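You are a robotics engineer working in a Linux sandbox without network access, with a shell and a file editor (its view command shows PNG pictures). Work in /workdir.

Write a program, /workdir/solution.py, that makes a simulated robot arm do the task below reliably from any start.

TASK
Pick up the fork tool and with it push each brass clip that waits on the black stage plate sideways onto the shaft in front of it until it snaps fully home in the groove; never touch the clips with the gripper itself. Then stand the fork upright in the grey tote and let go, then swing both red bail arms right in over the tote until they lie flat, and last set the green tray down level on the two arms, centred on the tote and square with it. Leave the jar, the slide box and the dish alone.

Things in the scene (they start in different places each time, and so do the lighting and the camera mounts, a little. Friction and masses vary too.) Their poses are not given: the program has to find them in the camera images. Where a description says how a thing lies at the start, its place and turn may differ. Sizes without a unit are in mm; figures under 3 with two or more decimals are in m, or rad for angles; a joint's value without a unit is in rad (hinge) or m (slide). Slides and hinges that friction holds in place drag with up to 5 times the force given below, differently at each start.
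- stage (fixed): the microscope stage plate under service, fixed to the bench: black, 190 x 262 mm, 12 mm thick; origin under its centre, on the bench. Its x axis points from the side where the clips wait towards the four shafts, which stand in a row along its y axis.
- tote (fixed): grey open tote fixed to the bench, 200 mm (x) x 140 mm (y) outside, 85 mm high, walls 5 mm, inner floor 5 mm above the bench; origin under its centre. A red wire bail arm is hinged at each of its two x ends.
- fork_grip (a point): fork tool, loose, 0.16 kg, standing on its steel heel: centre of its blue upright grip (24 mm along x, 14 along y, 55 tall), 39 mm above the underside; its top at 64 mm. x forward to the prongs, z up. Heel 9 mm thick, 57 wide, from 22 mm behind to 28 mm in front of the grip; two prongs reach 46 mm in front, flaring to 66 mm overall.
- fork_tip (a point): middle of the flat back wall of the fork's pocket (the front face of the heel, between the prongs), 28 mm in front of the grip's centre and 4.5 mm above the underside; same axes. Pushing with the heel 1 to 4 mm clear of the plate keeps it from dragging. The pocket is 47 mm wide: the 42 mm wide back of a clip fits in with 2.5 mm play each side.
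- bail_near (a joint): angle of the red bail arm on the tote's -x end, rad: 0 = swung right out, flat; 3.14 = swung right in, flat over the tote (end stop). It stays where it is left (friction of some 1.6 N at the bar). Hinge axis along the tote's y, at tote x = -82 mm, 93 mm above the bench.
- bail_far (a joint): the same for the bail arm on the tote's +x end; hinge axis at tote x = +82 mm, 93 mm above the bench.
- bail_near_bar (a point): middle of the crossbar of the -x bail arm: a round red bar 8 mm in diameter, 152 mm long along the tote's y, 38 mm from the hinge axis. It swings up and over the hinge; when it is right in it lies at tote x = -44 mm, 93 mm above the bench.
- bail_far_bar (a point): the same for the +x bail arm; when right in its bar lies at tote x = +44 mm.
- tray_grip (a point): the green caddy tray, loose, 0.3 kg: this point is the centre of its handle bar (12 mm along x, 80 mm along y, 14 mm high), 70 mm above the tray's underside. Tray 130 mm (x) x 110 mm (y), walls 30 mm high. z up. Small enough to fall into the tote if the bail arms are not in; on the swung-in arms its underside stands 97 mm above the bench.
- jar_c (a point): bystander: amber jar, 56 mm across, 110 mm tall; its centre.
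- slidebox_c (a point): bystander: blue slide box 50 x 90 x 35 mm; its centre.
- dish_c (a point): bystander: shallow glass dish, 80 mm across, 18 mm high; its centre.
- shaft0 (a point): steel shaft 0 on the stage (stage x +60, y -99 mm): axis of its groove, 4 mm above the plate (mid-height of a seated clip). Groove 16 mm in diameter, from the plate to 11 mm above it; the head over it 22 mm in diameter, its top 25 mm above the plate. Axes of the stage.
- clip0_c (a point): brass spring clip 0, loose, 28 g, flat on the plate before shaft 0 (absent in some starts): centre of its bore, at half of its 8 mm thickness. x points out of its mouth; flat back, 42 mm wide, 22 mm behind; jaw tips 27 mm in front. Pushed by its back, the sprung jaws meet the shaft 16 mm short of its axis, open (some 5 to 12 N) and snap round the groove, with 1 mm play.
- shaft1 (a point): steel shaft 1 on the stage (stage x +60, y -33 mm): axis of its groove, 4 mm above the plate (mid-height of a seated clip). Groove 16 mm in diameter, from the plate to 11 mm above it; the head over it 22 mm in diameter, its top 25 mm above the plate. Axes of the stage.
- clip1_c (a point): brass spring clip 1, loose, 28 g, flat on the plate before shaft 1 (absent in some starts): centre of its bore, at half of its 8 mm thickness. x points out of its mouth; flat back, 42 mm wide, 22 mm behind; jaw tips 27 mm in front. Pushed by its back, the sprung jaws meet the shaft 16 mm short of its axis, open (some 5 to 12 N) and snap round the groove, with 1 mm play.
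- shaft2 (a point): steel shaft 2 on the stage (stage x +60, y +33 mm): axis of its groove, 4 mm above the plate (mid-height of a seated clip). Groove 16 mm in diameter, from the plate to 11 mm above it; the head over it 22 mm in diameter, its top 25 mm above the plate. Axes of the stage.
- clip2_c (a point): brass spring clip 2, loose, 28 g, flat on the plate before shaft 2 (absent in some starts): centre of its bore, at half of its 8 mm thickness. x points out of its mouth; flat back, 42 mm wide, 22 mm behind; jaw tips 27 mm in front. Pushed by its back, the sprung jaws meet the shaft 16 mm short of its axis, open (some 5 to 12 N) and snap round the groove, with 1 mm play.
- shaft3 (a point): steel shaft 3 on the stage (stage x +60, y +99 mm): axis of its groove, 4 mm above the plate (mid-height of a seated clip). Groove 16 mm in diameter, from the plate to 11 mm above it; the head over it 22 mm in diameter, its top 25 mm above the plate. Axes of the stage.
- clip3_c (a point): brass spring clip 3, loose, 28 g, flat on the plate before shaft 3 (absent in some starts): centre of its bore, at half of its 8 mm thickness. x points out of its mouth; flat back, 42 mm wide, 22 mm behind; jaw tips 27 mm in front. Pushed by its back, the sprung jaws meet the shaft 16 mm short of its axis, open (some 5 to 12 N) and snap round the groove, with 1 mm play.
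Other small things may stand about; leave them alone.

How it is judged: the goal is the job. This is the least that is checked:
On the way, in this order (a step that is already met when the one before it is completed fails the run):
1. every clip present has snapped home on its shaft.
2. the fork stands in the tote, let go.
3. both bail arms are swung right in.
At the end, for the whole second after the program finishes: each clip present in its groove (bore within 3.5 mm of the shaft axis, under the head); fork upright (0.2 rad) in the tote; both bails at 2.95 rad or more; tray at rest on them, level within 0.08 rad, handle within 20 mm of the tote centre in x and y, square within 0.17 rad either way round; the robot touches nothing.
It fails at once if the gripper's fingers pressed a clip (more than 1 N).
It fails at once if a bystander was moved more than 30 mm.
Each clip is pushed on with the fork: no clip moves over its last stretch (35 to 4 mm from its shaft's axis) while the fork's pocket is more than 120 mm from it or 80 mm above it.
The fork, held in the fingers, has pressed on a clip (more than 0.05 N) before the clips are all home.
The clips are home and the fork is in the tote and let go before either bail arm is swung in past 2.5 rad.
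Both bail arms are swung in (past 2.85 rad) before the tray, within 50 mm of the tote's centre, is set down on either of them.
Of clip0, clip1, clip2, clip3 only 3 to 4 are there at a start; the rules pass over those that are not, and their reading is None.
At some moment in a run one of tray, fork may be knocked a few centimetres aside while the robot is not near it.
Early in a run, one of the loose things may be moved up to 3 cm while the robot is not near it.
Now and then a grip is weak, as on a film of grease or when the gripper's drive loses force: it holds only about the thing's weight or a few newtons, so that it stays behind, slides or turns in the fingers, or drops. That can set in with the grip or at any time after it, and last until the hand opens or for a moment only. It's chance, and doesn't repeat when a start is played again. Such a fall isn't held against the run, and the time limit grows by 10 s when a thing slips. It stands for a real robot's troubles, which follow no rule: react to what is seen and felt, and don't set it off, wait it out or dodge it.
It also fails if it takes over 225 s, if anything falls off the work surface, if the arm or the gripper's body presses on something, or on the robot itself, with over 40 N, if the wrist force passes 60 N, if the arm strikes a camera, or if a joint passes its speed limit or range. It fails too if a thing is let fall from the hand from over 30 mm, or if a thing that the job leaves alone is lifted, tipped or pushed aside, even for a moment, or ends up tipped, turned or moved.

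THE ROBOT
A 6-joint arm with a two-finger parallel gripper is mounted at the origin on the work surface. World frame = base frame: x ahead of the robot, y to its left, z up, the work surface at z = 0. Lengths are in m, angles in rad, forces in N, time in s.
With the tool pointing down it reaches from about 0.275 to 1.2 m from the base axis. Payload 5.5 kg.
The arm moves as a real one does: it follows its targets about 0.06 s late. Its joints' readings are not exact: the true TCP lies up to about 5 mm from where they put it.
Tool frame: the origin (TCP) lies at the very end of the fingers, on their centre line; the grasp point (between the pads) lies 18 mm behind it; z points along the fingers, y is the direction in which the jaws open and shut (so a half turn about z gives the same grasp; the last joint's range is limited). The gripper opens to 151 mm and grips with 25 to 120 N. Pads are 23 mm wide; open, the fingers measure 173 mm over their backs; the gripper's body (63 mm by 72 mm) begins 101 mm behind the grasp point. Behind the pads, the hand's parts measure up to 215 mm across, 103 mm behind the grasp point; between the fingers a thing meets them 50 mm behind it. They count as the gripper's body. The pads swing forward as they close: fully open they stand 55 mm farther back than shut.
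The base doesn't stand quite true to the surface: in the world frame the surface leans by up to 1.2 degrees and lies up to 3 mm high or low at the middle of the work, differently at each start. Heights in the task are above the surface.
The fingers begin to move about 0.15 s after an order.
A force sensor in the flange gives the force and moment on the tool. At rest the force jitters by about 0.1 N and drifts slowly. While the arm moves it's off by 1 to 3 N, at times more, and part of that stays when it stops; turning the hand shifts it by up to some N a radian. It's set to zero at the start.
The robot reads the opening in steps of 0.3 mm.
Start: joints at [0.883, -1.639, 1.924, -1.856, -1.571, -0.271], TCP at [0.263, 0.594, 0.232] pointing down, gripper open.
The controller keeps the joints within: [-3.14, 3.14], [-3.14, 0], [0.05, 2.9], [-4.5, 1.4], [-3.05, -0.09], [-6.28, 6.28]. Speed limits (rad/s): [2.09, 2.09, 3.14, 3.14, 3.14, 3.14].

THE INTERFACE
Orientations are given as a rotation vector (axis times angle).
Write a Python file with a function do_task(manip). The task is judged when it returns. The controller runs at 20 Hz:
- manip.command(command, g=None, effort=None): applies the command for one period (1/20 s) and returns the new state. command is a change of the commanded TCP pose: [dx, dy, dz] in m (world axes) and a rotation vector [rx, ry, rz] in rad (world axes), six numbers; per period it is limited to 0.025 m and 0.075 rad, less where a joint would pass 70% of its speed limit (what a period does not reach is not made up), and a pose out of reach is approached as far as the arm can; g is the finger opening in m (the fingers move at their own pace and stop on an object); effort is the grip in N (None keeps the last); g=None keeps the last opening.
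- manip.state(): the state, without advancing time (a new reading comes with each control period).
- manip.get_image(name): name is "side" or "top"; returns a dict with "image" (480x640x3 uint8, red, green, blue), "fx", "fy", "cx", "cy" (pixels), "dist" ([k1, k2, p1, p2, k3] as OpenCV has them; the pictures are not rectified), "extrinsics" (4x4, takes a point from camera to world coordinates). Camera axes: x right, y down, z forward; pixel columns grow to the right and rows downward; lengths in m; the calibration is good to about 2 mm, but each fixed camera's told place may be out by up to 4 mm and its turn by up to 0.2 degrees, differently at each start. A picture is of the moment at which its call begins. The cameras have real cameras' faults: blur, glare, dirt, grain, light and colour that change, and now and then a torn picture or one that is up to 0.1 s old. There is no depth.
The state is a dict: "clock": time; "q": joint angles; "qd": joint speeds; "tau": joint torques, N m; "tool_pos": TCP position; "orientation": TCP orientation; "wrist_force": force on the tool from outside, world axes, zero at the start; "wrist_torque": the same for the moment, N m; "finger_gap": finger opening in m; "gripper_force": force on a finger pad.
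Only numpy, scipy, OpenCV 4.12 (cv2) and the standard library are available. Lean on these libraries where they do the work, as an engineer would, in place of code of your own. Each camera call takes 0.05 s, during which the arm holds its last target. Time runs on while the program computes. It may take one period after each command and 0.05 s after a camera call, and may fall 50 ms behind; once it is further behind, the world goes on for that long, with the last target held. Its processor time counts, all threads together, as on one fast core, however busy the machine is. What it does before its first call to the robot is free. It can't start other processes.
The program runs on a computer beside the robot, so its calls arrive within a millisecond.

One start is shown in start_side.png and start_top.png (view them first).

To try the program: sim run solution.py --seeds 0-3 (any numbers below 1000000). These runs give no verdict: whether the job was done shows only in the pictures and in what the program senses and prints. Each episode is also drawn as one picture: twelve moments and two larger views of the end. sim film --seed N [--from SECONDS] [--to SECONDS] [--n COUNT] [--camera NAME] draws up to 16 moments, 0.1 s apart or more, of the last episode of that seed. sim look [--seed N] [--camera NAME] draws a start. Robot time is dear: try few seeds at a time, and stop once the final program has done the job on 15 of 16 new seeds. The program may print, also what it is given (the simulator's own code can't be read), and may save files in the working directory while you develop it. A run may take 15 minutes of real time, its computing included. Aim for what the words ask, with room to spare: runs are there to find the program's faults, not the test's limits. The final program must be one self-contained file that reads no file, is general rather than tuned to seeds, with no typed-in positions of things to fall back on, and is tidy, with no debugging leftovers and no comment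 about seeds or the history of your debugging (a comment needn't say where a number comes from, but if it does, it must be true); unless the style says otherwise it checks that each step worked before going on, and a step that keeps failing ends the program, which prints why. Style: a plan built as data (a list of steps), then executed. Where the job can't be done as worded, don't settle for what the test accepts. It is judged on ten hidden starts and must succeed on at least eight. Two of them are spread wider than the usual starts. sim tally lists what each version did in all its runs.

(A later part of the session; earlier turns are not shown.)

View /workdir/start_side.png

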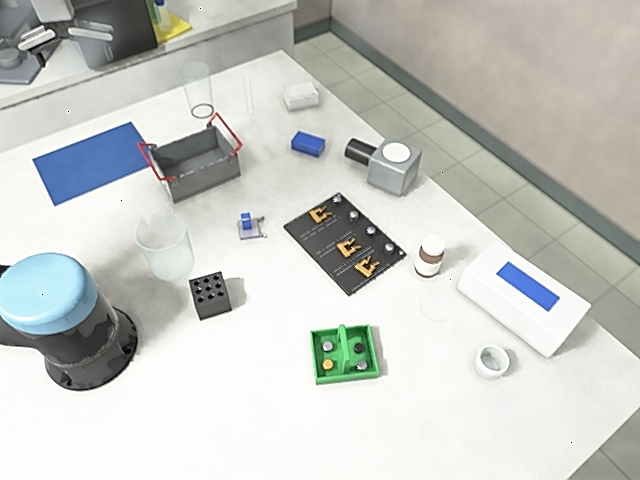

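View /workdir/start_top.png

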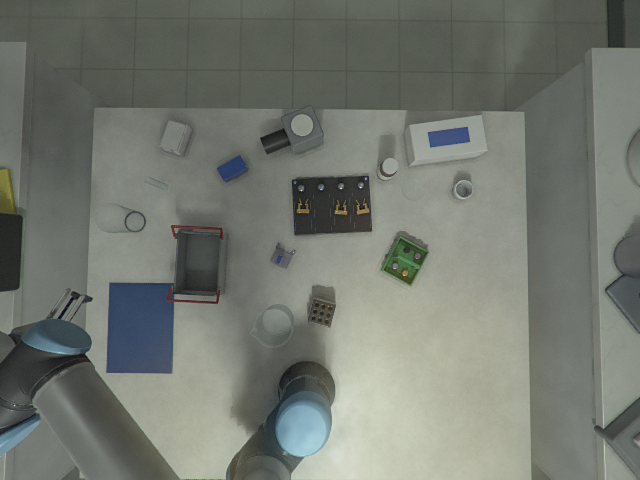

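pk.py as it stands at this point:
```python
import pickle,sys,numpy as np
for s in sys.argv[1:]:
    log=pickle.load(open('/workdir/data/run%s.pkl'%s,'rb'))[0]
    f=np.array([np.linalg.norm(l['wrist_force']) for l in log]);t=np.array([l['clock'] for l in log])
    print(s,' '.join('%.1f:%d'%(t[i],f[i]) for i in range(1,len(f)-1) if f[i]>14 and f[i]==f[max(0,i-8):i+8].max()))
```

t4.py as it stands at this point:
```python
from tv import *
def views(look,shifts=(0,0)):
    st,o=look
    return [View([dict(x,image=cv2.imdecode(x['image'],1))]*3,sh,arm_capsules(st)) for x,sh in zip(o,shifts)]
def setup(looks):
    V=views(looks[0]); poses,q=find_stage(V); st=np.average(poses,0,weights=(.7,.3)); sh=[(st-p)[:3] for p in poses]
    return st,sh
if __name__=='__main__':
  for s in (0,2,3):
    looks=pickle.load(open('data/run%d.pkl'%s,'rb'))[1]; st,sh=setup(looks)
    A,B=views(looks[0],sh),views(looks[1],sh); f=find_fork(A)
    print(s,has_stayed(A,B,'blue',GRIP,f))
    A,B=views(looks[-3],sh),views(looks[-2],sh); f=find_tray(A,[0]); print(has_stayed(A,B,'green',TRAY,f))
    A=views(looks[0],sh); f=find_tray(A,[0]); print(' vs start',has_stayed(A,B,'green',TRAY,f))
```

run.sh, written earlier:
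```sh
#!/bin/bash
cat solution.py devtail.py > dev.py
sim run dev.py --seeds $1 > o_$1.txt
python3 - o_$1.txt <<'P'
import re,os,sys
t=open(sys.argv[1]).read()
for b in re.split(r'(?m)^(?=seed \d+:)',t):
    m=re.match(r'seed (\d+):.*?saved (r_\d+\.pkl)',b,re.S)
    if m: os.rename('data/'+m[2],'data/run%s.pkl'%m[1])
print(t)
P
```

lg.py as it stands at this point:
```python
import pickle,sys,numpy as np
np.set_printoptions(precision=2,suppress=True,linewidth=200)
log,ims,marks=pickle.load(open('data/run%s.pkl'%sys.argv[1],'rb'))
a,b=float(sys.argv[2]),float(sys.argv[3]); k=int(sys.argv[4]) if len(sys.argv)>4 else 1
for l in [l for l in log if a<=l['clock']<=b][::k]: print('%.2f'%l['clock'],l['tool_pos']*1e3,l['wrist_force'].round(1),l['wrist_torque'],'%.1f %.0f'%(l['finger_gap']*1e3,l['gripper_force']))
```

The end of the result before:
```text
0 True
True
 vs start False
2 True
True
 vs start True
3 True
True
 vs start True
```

```bash
cd /workdir; time ./run.sh 4-11 | grep -v "seat clip.*stop felt +[12]\|drawn\|saved"; python3 pk.py 4 5 6 7 8 9 10 11
```

```text
seed 4: ran (133.77 s, 2.22 s of it while the program computed)
  peaks (forces smoothed over 0.04 s; joint_speed as a share of its limit): {'wrist_N': 32.5, 'joint_speed': 0.5}
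  printed:
       0.2 s  survey the bench: clips [0, 1, 2, 3], bails at 0.44 and 0.43 rad
       5.6 s  pick up the fork FAILED: the fork is no longer where it was seen; resuming at 'pick up the fork'
      18.9 s  pick up the fork: taken at (395.9, -137.3, 0.0) mm
      32.3 s  feel the stage: felt (-2.6, 1.5, -1.6) mm from where it was seen
      76.7 s  check the clips: clips [0, 1, 2, 3] are seen home
      85.5 s  stand the fork in the tote: floor felt: True, fork seen standing: True
      97.4 s  swing the near bail in: from 0.44 rad to its stop, with at most 23 N on the way
     108.5 s  swing the far bail in: from 0.43 rad to its stop, with at most 19 N on the way
     110.2 s  check the bails: seen at 3.14 and 3.15 rad
     120.2 s  pick up the tray: taken at (504.7, -427.5, 5.9) mm
     129.8 s  set the tray on the bails: bails felt +5.2 mm from their height
     131.3 s  check the tray: (-0.4, -3.2, -0.4) mm from its place, turned 0.01 rad, tilted 0.00 rad
     131.3 s  the job is done
seed 5: ran (116.76 s, 1.81 s of it while the program computed)
  peaks (forces smoothed over 0.04 s; joint_speed as a share of its limit): {'wrist_N': 32.33, 'joint_speed': 0.46}
  printed:
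       0.2 s  survey the bench: clips [0, 1, 3], bails at 0.09 and 0.40 rad
       9.8 s  pick up the fork: taken at (433.6, -18.1, 0.0) mm
      22.8 s  feel the stage: felt (2.5, 2.0, 1.1) mm from where it was seen
      33.1 s  seat clip 3: stop felt +0.9 mm from where it should be, clip seen (1.7, 2.0) mm from the shaft
      60.3 s  check the clips: clips [0, 1, 3] are seen home
      68.8 s  stand the fork in the tote: floor felt: True, fork seen standing: True
      80.5 s  swing the near bail in: from 0.09 rad to its stop, with at most 15 N on the way
      91.9 s  swing the far bail in: from 0.40 rad to its stop, with at most 18 N on the way
      93.6 s  check the bails: seen at 3.20 and 3.15 rad
     103.5 s  pick up the tray: taken at (434.4, -379.5, -2.9) mm
     112.8 s  set the tray on the bails: bails felt +3.5 mm from their height
     114.4 s  check the tray: (-0.8, -2.0, -1.1) mm from its place, turned 0.02 rad, tilted 0.00 rad
     114.4 s  the job is done
seed 6: ran (125.11 s, 1.66 s of it while the program computed)
  peaks (forces smoothed over 0.04 s; joint_speed as a share of its limit): {'wrist_N': 28.46, 'joint_speed': 0.49}
  printed:
       0.2 s  survey the bench: clips [1, 2, 3], bails at 0.51 and 0.25 rad
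       8.3 s  pick up the fork FAILED: the grip is down to 7 N; resuming at 'pick up the fork'
      21.1 s  pick up the fork: taken at (456.4, -6.9, 0.0) mm
      34.0 s  feel the stage: felt (0.1, 1.5, -0.8) mm from where it was seen
      65.4 s  seat clip 1: stop felt +0.9 mm from where it should be, clip seen (0.7, -1.0) mm from the shaft
      69.4 s  check the clips: clips [1, 2, 3] are seen home
      78.2 s  stand the fork in the tote: floor felt: True, fork seen standing: True
      90.2 s  swing the near bail in: from 0.51 rad to its stop, with at most 14 N on the way
     101.8 s  swing the far bail in: from 0.25 rad to its stop, with at most 16 N on the way
     103.5 s  check the bails: seen at 3.14 and 3.20 rad
     112.6 s  pick up the tray: taken at (407.8, -260.0, 4.9) mm
     121.4 s  set the tray on the bails: bails felt +1.1 mm from their height
     122.9 s  check the tray: (-0.8, -3.9, 0.9) mm from its place, turned 0.01 rad, tilted 0.00 rad
     122.9 s  the job is done
seed 7: ran (116.03 s, 1.78 s of it while the program computed)
  peaks (forces smoothed over 0.04 s; joint_speed as a share of its limit): {'wrist_N': 37.01, 'joint_speed': 0.52}
  printed:
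       0.2 s  survey the bench: clips [0, 2, 3], bails at 0.40 and 0.32 rad
      10.4 s  pick up the fork: taken at (349.3, -234.8, 0.0) mm
      23.4 s  feel the stage: felt (1.4, 0.2, 5.4) mm from where it was seen
      59.0 s  check the clips: clips [0, 2, 3] are seen home
      67.3 s  stand the fork in the tote: floor felt: True, fork seen standing: True
      79.4 s  swing the near bail in: from 0.40 rad to its stop, with at most 14 N on the way
      91.1 s  swing the far bail in: from 0.32 rad to its stop, with at most 24 N on the way
      93.0 s  check the bails: seen at 3.10 and 3.09 rad
     102.7 s  pick up the tray: taken at (353.4, -432.5, -3.9) mm
     111.4 s  set the tray on the bails: bails felt +3.9 mm from their height
     113.7 s  check the tray: (-0.4, -1.6, 2.2) mm from its place, turned 0.01 rad, tilted 0.00 rad
     113.7 s  the job is done
seed 8: ran (129.52 s, 1.72 s of it while the program computed)
  peaks (forces smoothed over 0.04 s; joint_speed as a share of its limit): {'wrist_N': 31.92, 'joint_speed': 0.5}
  printed:
       0.2 s  survey the bench: clips [0, 2, 3], bails at 0.50 and 0.18 rad
       9.9 s  pick up the fork: taken at (411.0, -197.7, 0.0) mm
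      23.8 s  feel the stage: felt (2.4, 4.3, 0.0) mm from where it was seen
      33.8 s  seat clip 3: stop felt +0.9 mm from where it should be, clip seen (0.4, -0.3) mm from the shaft
      58.9 s  check the clips: clips [0, 2, 3] are seen home
      67.6 s  stand the fork in the tote: floor felt: True, fork seen standing: True
      79.8 s  swing the near bail in: from 0.50 rad to its stop, with at most 14 N on the way
      91.5 s  swing the far bail in: from 0.18 rad to its stop, with at most 18 N on the way
      93.3 s  check the bails: seen at 3.11 and 3.16 rad
     101.7 s  pick up the tray FAILED: the tray has left the fingers; resuming at 'pick up the tray'
     116.8 s  pick up the tray: taken at (465.0, -352.2, 7.0) mm
     125.4 s  set the tray on the bails: bails felt +6.8 mm from their height
     127.1 s  check the tray: (-0.2, -1.9, 0.8) mm from its place, turned 0.00 rad, tilted 0.00 rad
     127.1 s  the job is done
seed 9: ran (123.96 s, 1.51 s of it while the program computed)
  peaks (forces smoothed over 0.04 s; joint_speed as a share of its limit): {'wrist_N': 30.27, 'joint_speed': 0.41}
  printed:
       0.2 s  survey the bench: clips [0, 1, 2, 3], bails at 0.55 and 0.42 rad
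       9.3 s  pick up the fork: taken at (448.5, 7.0, 0.0) mm
      22.4 s  feel the stage: felt (2.3, 1.9, -1.0) mm from where it was seen
      32.9 s  seat clip 3: stop felt +0.6 mm from where it should be, clip seen (-0.5, 1.7) mm from the shaft
      68.3 s  check the clips: clips [0, 1, 2, 3] are seen home
      77.2 s  stand the fork in the tote: floor felt: True, fork seen standing: True
      89.3 s  swing the near bail in: from 0.55 rad to its stop, with at most 20 N on the way
     100.9 s  swing the far bail in: from 0.42 rad to its stop, with at most 15 N on the way
     102.6 s  check the bails: seen at 3.06 and 3.07 rad
     111.7 s  pick up the tray: taken at (483.4, -255.5, 8.5) mm
     120.0 s  set the tray on the bails: bails felt +6.4 mm from their height
     121.7 s  check the tray: (-0.0, -2.0, 1.5) mm from its place, turned 0.01 rad, tilted 0.00 rad
     121.7 s  the job is done
seed 10: ran (124.68 s, 1.73 s of it while the program computed)
  peaks (forces smoothed over 0.04 s; joint_speed as a share of its limit): {'wrist_N': 25.77, 'joint_speed': 0.39}
  printed:
       0.2 s  survey the bench: clips [0, 1, 2, 3], bails at 0.24 and 0.21 rad
       9.3 s  pick up the fork: taken at (426.4, 46.5, 0.0) mm
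      22.1 s  feel the stage: felt (1.0, 1.3, -0.9) mm from where it was seen
      32.5 s  seat clip 3: stop felt +0.5 mm from where it should be, clip seen (0.5, 1.5) mm from the shaft
      67.5 s  check the clips: clips [0, 1, 2, 3] are seen home
      76.5 s  stand the fork in the tote: floor felt: True, fork seen standing: True
      89.1 s  swing the near bail in: from 0.24 rad to its stop, with at most 13 N on the way
     100.8 s  swing the far bail in: from 0.21 rad to its stop, with at most 16 N on the way
     102.6 s  check the bails: seen at 3.11 and 3.16 rad
     111.8 s  pick up the tray: taken at (535.9, -271.0, 1.6) mm
     120.3 s  set the tray on the bails: bails felt +1.3 mm from their height
     122.3 s  check the tray: (-1.8, -1.3, 1.1) mm from its place, turned 0.01 rad, tilted 0.00 rad
     122.3 s  the job is done
seed 11: ran (129.17 s, 1.87 s of it while the program computed)
  peaks (forces smoothed over 0.04 s; joint_speed as a share of its limit): {'wrist_N': 30.47, 'joint_speed': 0.42}
  printed:
       0.2 s  survey the bench: clips [0, 1, 2], bails at 0.40 and 0.34 rad
       9.1 s  pick up the fork: taken at (451.1, 53.9, 0.0) mm
      21.6 s  feel the stage: felt (-1.1, 2.0, 1.8) mm from where it was seen
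      56.6 s  check the clips: clips [0, 1, 2] are seen home
      65.3 s  stand the fork in the tote: floor felt: True, fork seen standing: True
      77.7 s  swing the near bail in: from 0.40 rad to its stop, with at most 14 N on the way
      89.4 s  swing the far bail in: from 0.34 rad to its stop, with at most 16 N on the way
      91.3 s  check the bails: seen at 3.15 and 3.06 rad
      99.4 s  pick up the tray FAILED: the grip is down to 6 N; resuming at 'pick up the tray'
     115.9 s  pick up the tray: taken at (505.8, -380.4, 4.2) mm
     124.8 s  set the tray on the bails: bails felt +2.1 mm from their height
     126.9 s  check the tray: (0.2, -1.2, 1.4) mm from its place, turned 0.01 rad, tilted 0.00 rad
     126.9 s  the job is done
8 run

4 96.2:33 107.3:30
5 8.9:14 78.2:14 79.5:35 90.8:32
6 26.2:14 85.7:16 86.8:15 89.1:27 98.7:15 100.7:30
7 9.4:14 78.3:29 89.9:38
8 4.9:14 6.3:15 7.0:14 7.6:14 8.8:15 15.7:21 22.5:15 32.1:15 42.6:15 53.4:16 78.6:27 86.4:14 87.6:16 88.7:16 89.4:15 90.3:31
9 14.2:19 31.2:14 41.6:14 52.2:15 62.4:14 83.4:18 84.5:18 85.8:14 88.1:30 99.7:29
10 87.9:24 97.7:16 98.5:14 99.7:26
11 13.9:17 71.9:14 76.5:26 86.1:16 88.3:31

real	13m57.739s
user	0m0.072s
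sys	0m0.033s
```

```bash
cd /workdir; ls pics; sim tally; python3 lg.py 8 100.6 102.2; python3 lg.py 11 98.8 104 3; cat > ends.py <<'E'
from t4 import *
rows=[]
for s in sys.argv[1:]:
    looks=pickle.load(open('data/run%s.pkl'%s,'rb'))[1]; st,sh=setup(looks)
    to,_,_=find_tote(views(looks[0],sh)); row=[]
    V=views(looks[-1],sh)
    def cr(look,k,parts,size=240):
        v=V[k]; im=cv2.imdecode(look[1][k]['image'],1)[:,:,::-1].copy()
        uv=v.project(np.vstack(parts)); c=(uv.min(0)+uv.max(0))/2; h=np.ptp(uv,axis=0).max()/2+6; q=size/2/h
        return cv2.warpAffine(im,np.array([[q,0,size/2-q*c[0]],[0,q,size/2-q*c[1]]]),(size,size),flags=cv2.INTER_CUBIC)
    T=posed([box(-110,110,80,0,150)],to); S=posed([box(20,95,131,0,30)],st)
    # last look before the tray is first approached with both bails in
    idx=[i for i,l in enumerate(looks) if l[0]['tool_pos'][1]>0.38 and i>1 and find_bail(views(l,sh),to,1)[0]>2.5][0]
    row=[cr(looks[-1],0,S),cr(looks[-1],1,S),cr(looks[idx],0,T),cr(looks[idx],1,T),cr(looks[-1],0,T),cr(looks[-1],1,T)]
    cv2.putText(row[0],s,(5,20),0,.7,(0,255,255),2); rows.append(np.hstack(row))
cv2.imwrite('z.png',np.vstack(rows))
E
python3 ends.py 4 5 6 7 8 9 10 11
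```

View /workdir/z.png

```text
film_17_12.png
film_18_3.png
film_19_3.png
film_23_0.png
film_23_1.png
film_23_2.png
film_23_3.png
film_31_10.png
film_31_11.png
film_31_4.png
film_31_5.png
film_31_6.png
film_31_7.png
film_31_8.png
film_31_9.png
part_0_3.png
part_1_0.png
version 1, grab.py: 2 runs, on seeds 0-1; peak wrist force 0 N, highest fall 0 mm, largest shift of a thing to be left alone 0 mm
version 2, grab.py: 14 runs, on seeds 2-15; peak wrist force 0 N, highest fall 0 mm, largest shift of a thing to be left alone 0 mm
version 3, exp1.py: 1 runs, on seeds 12; peak wrist force 29 N, highest fall 0 mm, largest shift of a thing to be left alone 102 mm
version 4, dev.py: 1 runs, on seeds 3; peak wrist force 18 N, highest fall 0 mm, largest shift of a thing to be left alone 0 mm
version 5, dev.py: 1 runs, on seeds 3; peak wrist force 55 N, highest fall 0 mm, largest shift of a thing to be left alone 18 mm
version 6, dev.py: 4 runs, on seeds 0-3; peak wrist force 35 N, highest fall 0 mm, largest shift of a thing to be left alone 63 mm
version 7, dev.py: 8 runs, on seeds 4-11; peak wrist force 37 N, highest fall 1 mm, largest shift of a thing to be left alone 103 mm
The program as it stands hasn't run.
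100.63 [ 466.88 -352.91   56.17] [ 0.5  0.  -0.1] [ 0.02 -0.04  0.01] 25.3 0
100.68 [ 466.88 -352.91   56.17] [ 0.6  0.1 -0.1] [ 0.01 -0.04  0.01] 22.3 0
100.73 [ 466.88 -352.91   56.17] [0.7 0.  0.3] [ 0.01 -0.02  0.01] 19.3 0
100.78 [ 466.88 -352.91   56.17] [ 1.1 -0.1 -0.1] [-0.   -0.04  0.01] 16.3 0
100.83 [ 466.96 -352.98   56.24] [ 1.1 -0.5  0.1] [-0.04 -0.12  0.01] 13.3 0
100.88 [ 467.08 -353.13   56.43] [0.9 1.3 4.8] [ 0.5  -0.01  0.  ] 10.6 21
100.93 [ 467.1  -353.16   56.48] [0.9 0.8 4. ] [ 0.14 -0.08  0.02] 10.3 25
100.98 [ 467.1  -353.15   56.48] [1.  0.6 3.9] [ 0.2  -0.08  0.01] 10.3 25
101.03 [ 467.1  -353.16   56.47] [0.9 0.8 3.5] [ 0.18 -0.07  0.  ] 10.3 25
101.08 [ 467.4  -353.55   56.92] [ 1.4 -0.1  6.1] [ 0.17 -0.05  0.01] 7.3 64
101.13 [ 467.39 -353.55   56.91] [1.6 0.6 9.1] [ 0.25 -0.08  0.02] 7.3 65
101.18 [ 467.39 -353.55   56.91] [1.2 0.1 9. ] [ 0.24 -0.09  0.03] 7.3 65
101.23 [ 467.39 -353.55   56.91] [1.3 0.1 9.1] [ 0.24 -0.1   0.03] 7.3 65
101.28 [ 467.39 -353.55   56.91] [1.  0.2 8.9] [ 0.23 -0.12  0.02] 7.3 65
101.33 [ 467.39 -353.55   56.91] [1.  0.5 9. ] [ 0.23 -0.1   0.03] 7.3 65
101.38 [ 467.38 -353.53   56.97] [ 2.1 -1.3  3.6] [-0.43 -0.53  0.01] 7.3 64
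101.43 [ 467.07 -353.16   57.14] [ 0.5  0.3 -4. ] [ 0.03 -0.01  0.  ] 7.3 63
101.48 [ 466.69 -352.66   58.07] [-0.2  0.6 -3.3] [0.14 0.13 0.01] 7.3 63
101.53 [ 466.6  -352.53   60.36] [ 0.6 -0.  -2.7] [0.06 0.2  0.01] 7.1 61
101.58 [ 466.6  -352.54   63.76] [ 1.5 -0.2 -2.5] [ 0.02 -0.09  0.01] 6.3 62
101.63 [ 466.63 -352.58   68.12] [ 0.9 -0.3 -2.2] [ 0.04 -0.06  0.02] 5.2 63
101.68 [ 466.65 -352.61   73.34] [ 0.5  0.1 -2.5] [ 0.02 -0.07  0.  ] 4.9 59
101.73 [ 466.7  -352.68   79.36] [-0.1  0.2 -1.2] [ 0.02 -0.03  0.01] 0.5 0
101.78 [ 466.97 -353.02   85.15] [-0.7 -0.6  4.5] [-0.   -0.08  0.02] 0.0 0
101.83 [ 467.3  -353.45   87.17] [ 1.1 -0.7  0.4] [-0.04 -0.08  0.02] 0.0 0
101.88 [ 467.15 -353.26   87.11] [ 1.1 -0.6 -0.4] [ 0.03 -0.04  0.02] 0.0 0
101.93 [ 466.98 -353.04   86.82] [ 0.6 -0.9 -0.9] [ 0.03 -0.03  0.02] 6.3 0
101.98 [ 466.91 -352.94   86.67] [ 0.6 -0.6 -1. ] [ 0.02 -0.05  0.01] 14.4 0
102.03 [ 466.88 -352.92   86.6 ] [ 1.  -0.7 -1.3] [ 0.02 -0.05  0.02] 22.3 0
102.08 [ 466.88 -352.91   86.58] [ 0.9 -0.6 -0.7] [ 0.03 -0.04  0.01] 30.2 0
102.13 [ 466.87 -352.91   86.57] [ 0.7 -0.8 -0.9] [ 0.03 -0.04  0.02] 38.4 0
102.18 [ 466.88 -352.91   86.57] [ 0.5 -0.4 -0.9] [ 0.02 -0.03  0.01] 41.9 0
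98.81 [ 507.08 -381.28   54.53] [-0.6 -0.3  0.7] [ 0.02 -0.04  0.01] 19.3 0
98.96 [ 507.27 -381.51   54.8 ] [-0.8  0.3  6. ] [ 0.22 -0.06  0.05] 10.6 21
99.11 [ 507.31 -381.55   54.84] [-0.5 -0.5  3.2] [-0.04 -0.18 -0.02] 10.3 25
99.26 [ 507.19 -381.42   54.67] [-0.1 -0.7  1.7] [-0.19 -0.28  0.01] 11.7 6
99.41 [ 507.19 -381.41   54.65] [-0.4 -0.8  1.6] [-0.17 -0.28  0.02] 11.7 6
99.56 [ 507.19 -381.41   54.65] [ 0.  -0.8  1.3] [-0.18 -0.28  0.02] 11.7 6
99.71 [ 507.19 -381.41   53.31] [-0.6 -0.4  1.7] [-0.14 -0.25  0.01] 11.7 6
99.86 [ 507.19 -381.4    51.18] [ 0.1 -0.5  1.5] [-0.13 -0.25  0.01] 11.7 6
100.01 [ 507.18 -381.39   49.07] [-0.6 -0.3  1.3] [-0.12 -0.24  0.01] 11.7 6
100.16 [ 507.17 -381.39   46.96] [-0.5 -0.1  1.3] [-0.11 -0.21  0.01] 11.7 6
100.31 [ 507.17 -381.38   44.86] [-1.1 -1.2  1.1] [-0.09 -0.2   0.  ] 11.7 6
100.46 [ 507.16 -381.37   42.75] [-0.6 -0.3  1.3] [-0.08 -0.17  0.  ] 11.7 6
100.61 [ 507.15 -381.37   40.65] [-0.4 -1.4  1. ] [-0.07 -0.16  0.  ] 11.7 6
100.76 [ 507.13 -381.34   39.86] [-0.1 -0.6  1. ] [-0.08 -0.19  0.  ] 11.7 6
100.91 [ 507.08 -381.28   39.83] [-0.7 -0.7  1.4] [ 0.03 -0.02 -0.  ] 34.0 0
101.06 [ 507.08 -381.29   39.83] [-0.7 -0.7  1.2] [ 0.02 -0.03 -0.  ] 41.9 0
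101.21 [ 506.93 -381.11   40.95] [-1.3 -0.6 -0.5] [ 0.04 -0.01  0.01] 41.9 0
101.36 [ 506.79 -380.94   55.06] [-1.1 -0.3 -0.9] [ 0.02 -0.02  0.01] 41.9 0
101.51 [ 506.91 -381.08   83.95] [-0.2 -1.5 -0.1] [ 0.02 -0.02 -0.01] 41.9 0
101.66 [ 507.07 -381.27  120.36] [-3.1 -1.6 -0.3] [ 0.02 -0.04  0.02] 41.9 0
101.81 [ 507.22 -381.44  155.46] [-1.3 -1.   0. ] [ 0.02 -0.03  0.01] 41.9 0
101.96 [ 507.31 -381.56  180.79] [-0.2  0.6  0.6] [ 0.01 -0.04  0.02] 41.9 0
102.11 [ 507.35 -381.52  190.36] [-1.2 -0.8  1.3] [-0.02 -0.05  0.01] 41.9 0
102.26 [ 506.47 -377.91  190.17] [-1.4 -1.   0.2] [-0.09 -0.06  0.01] 41.9 0
102.41 [ 504.55 -367.71  190.41] [-1.3 -0.9 -0.6] [-0.09 -0.05  0.  ] 41.9 0
102.56 [ 501.46 -350.85  190.94] [-1.  -1.   1.1] [-0.08 -0.05  0.01] 41.9 0
102.71 [ 497.22 -327.61  191.78] [-1.3 -0.9 -0.5] [-0.07 -0.04  0.02] 41.9 0
102.86 [ 491.84 -298.29  192.78] [ 0.9 -2.6 -0.3] [-0.06 -0.05  0.  ] 41.9 0
103.01 [ 485.45 -263.38  193.96] [-0.4 -1.2  1.2] [-0.04 -0.05  0.02] 41.9 0
103.16 [ 478.13 -223.43  195.32] [ 0.3 -1.6  0.8] [-0.03 -0.05  0.  ] 41.9 0
103.31 [ 470.   -179.09  196.82] [-2.1 -1.9 -0.4] [-0.02 -0.05  0.02] 41.9 0
103.46 [ 461.19 -131.04  198.44] [-0.8 -1.8  0.9] [-0.01 -0.04  0.01] 41.9 0
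103.61 [451.9  -80.08 200.24] [-1.9 -1.7  0.2] [-0.01 -0.06  0.02] 41.9 0
103.76 [442.1  -26.92 201.95] [-2.7 -0.1 -0.3] [ 0.01 -0.03  0.02] 41.9 0
103.91 [432.11  27.51 203.79] [ 0.4 -1.2 -1.2] [ 0.02 -0.02  0.01] 41.9 0
```

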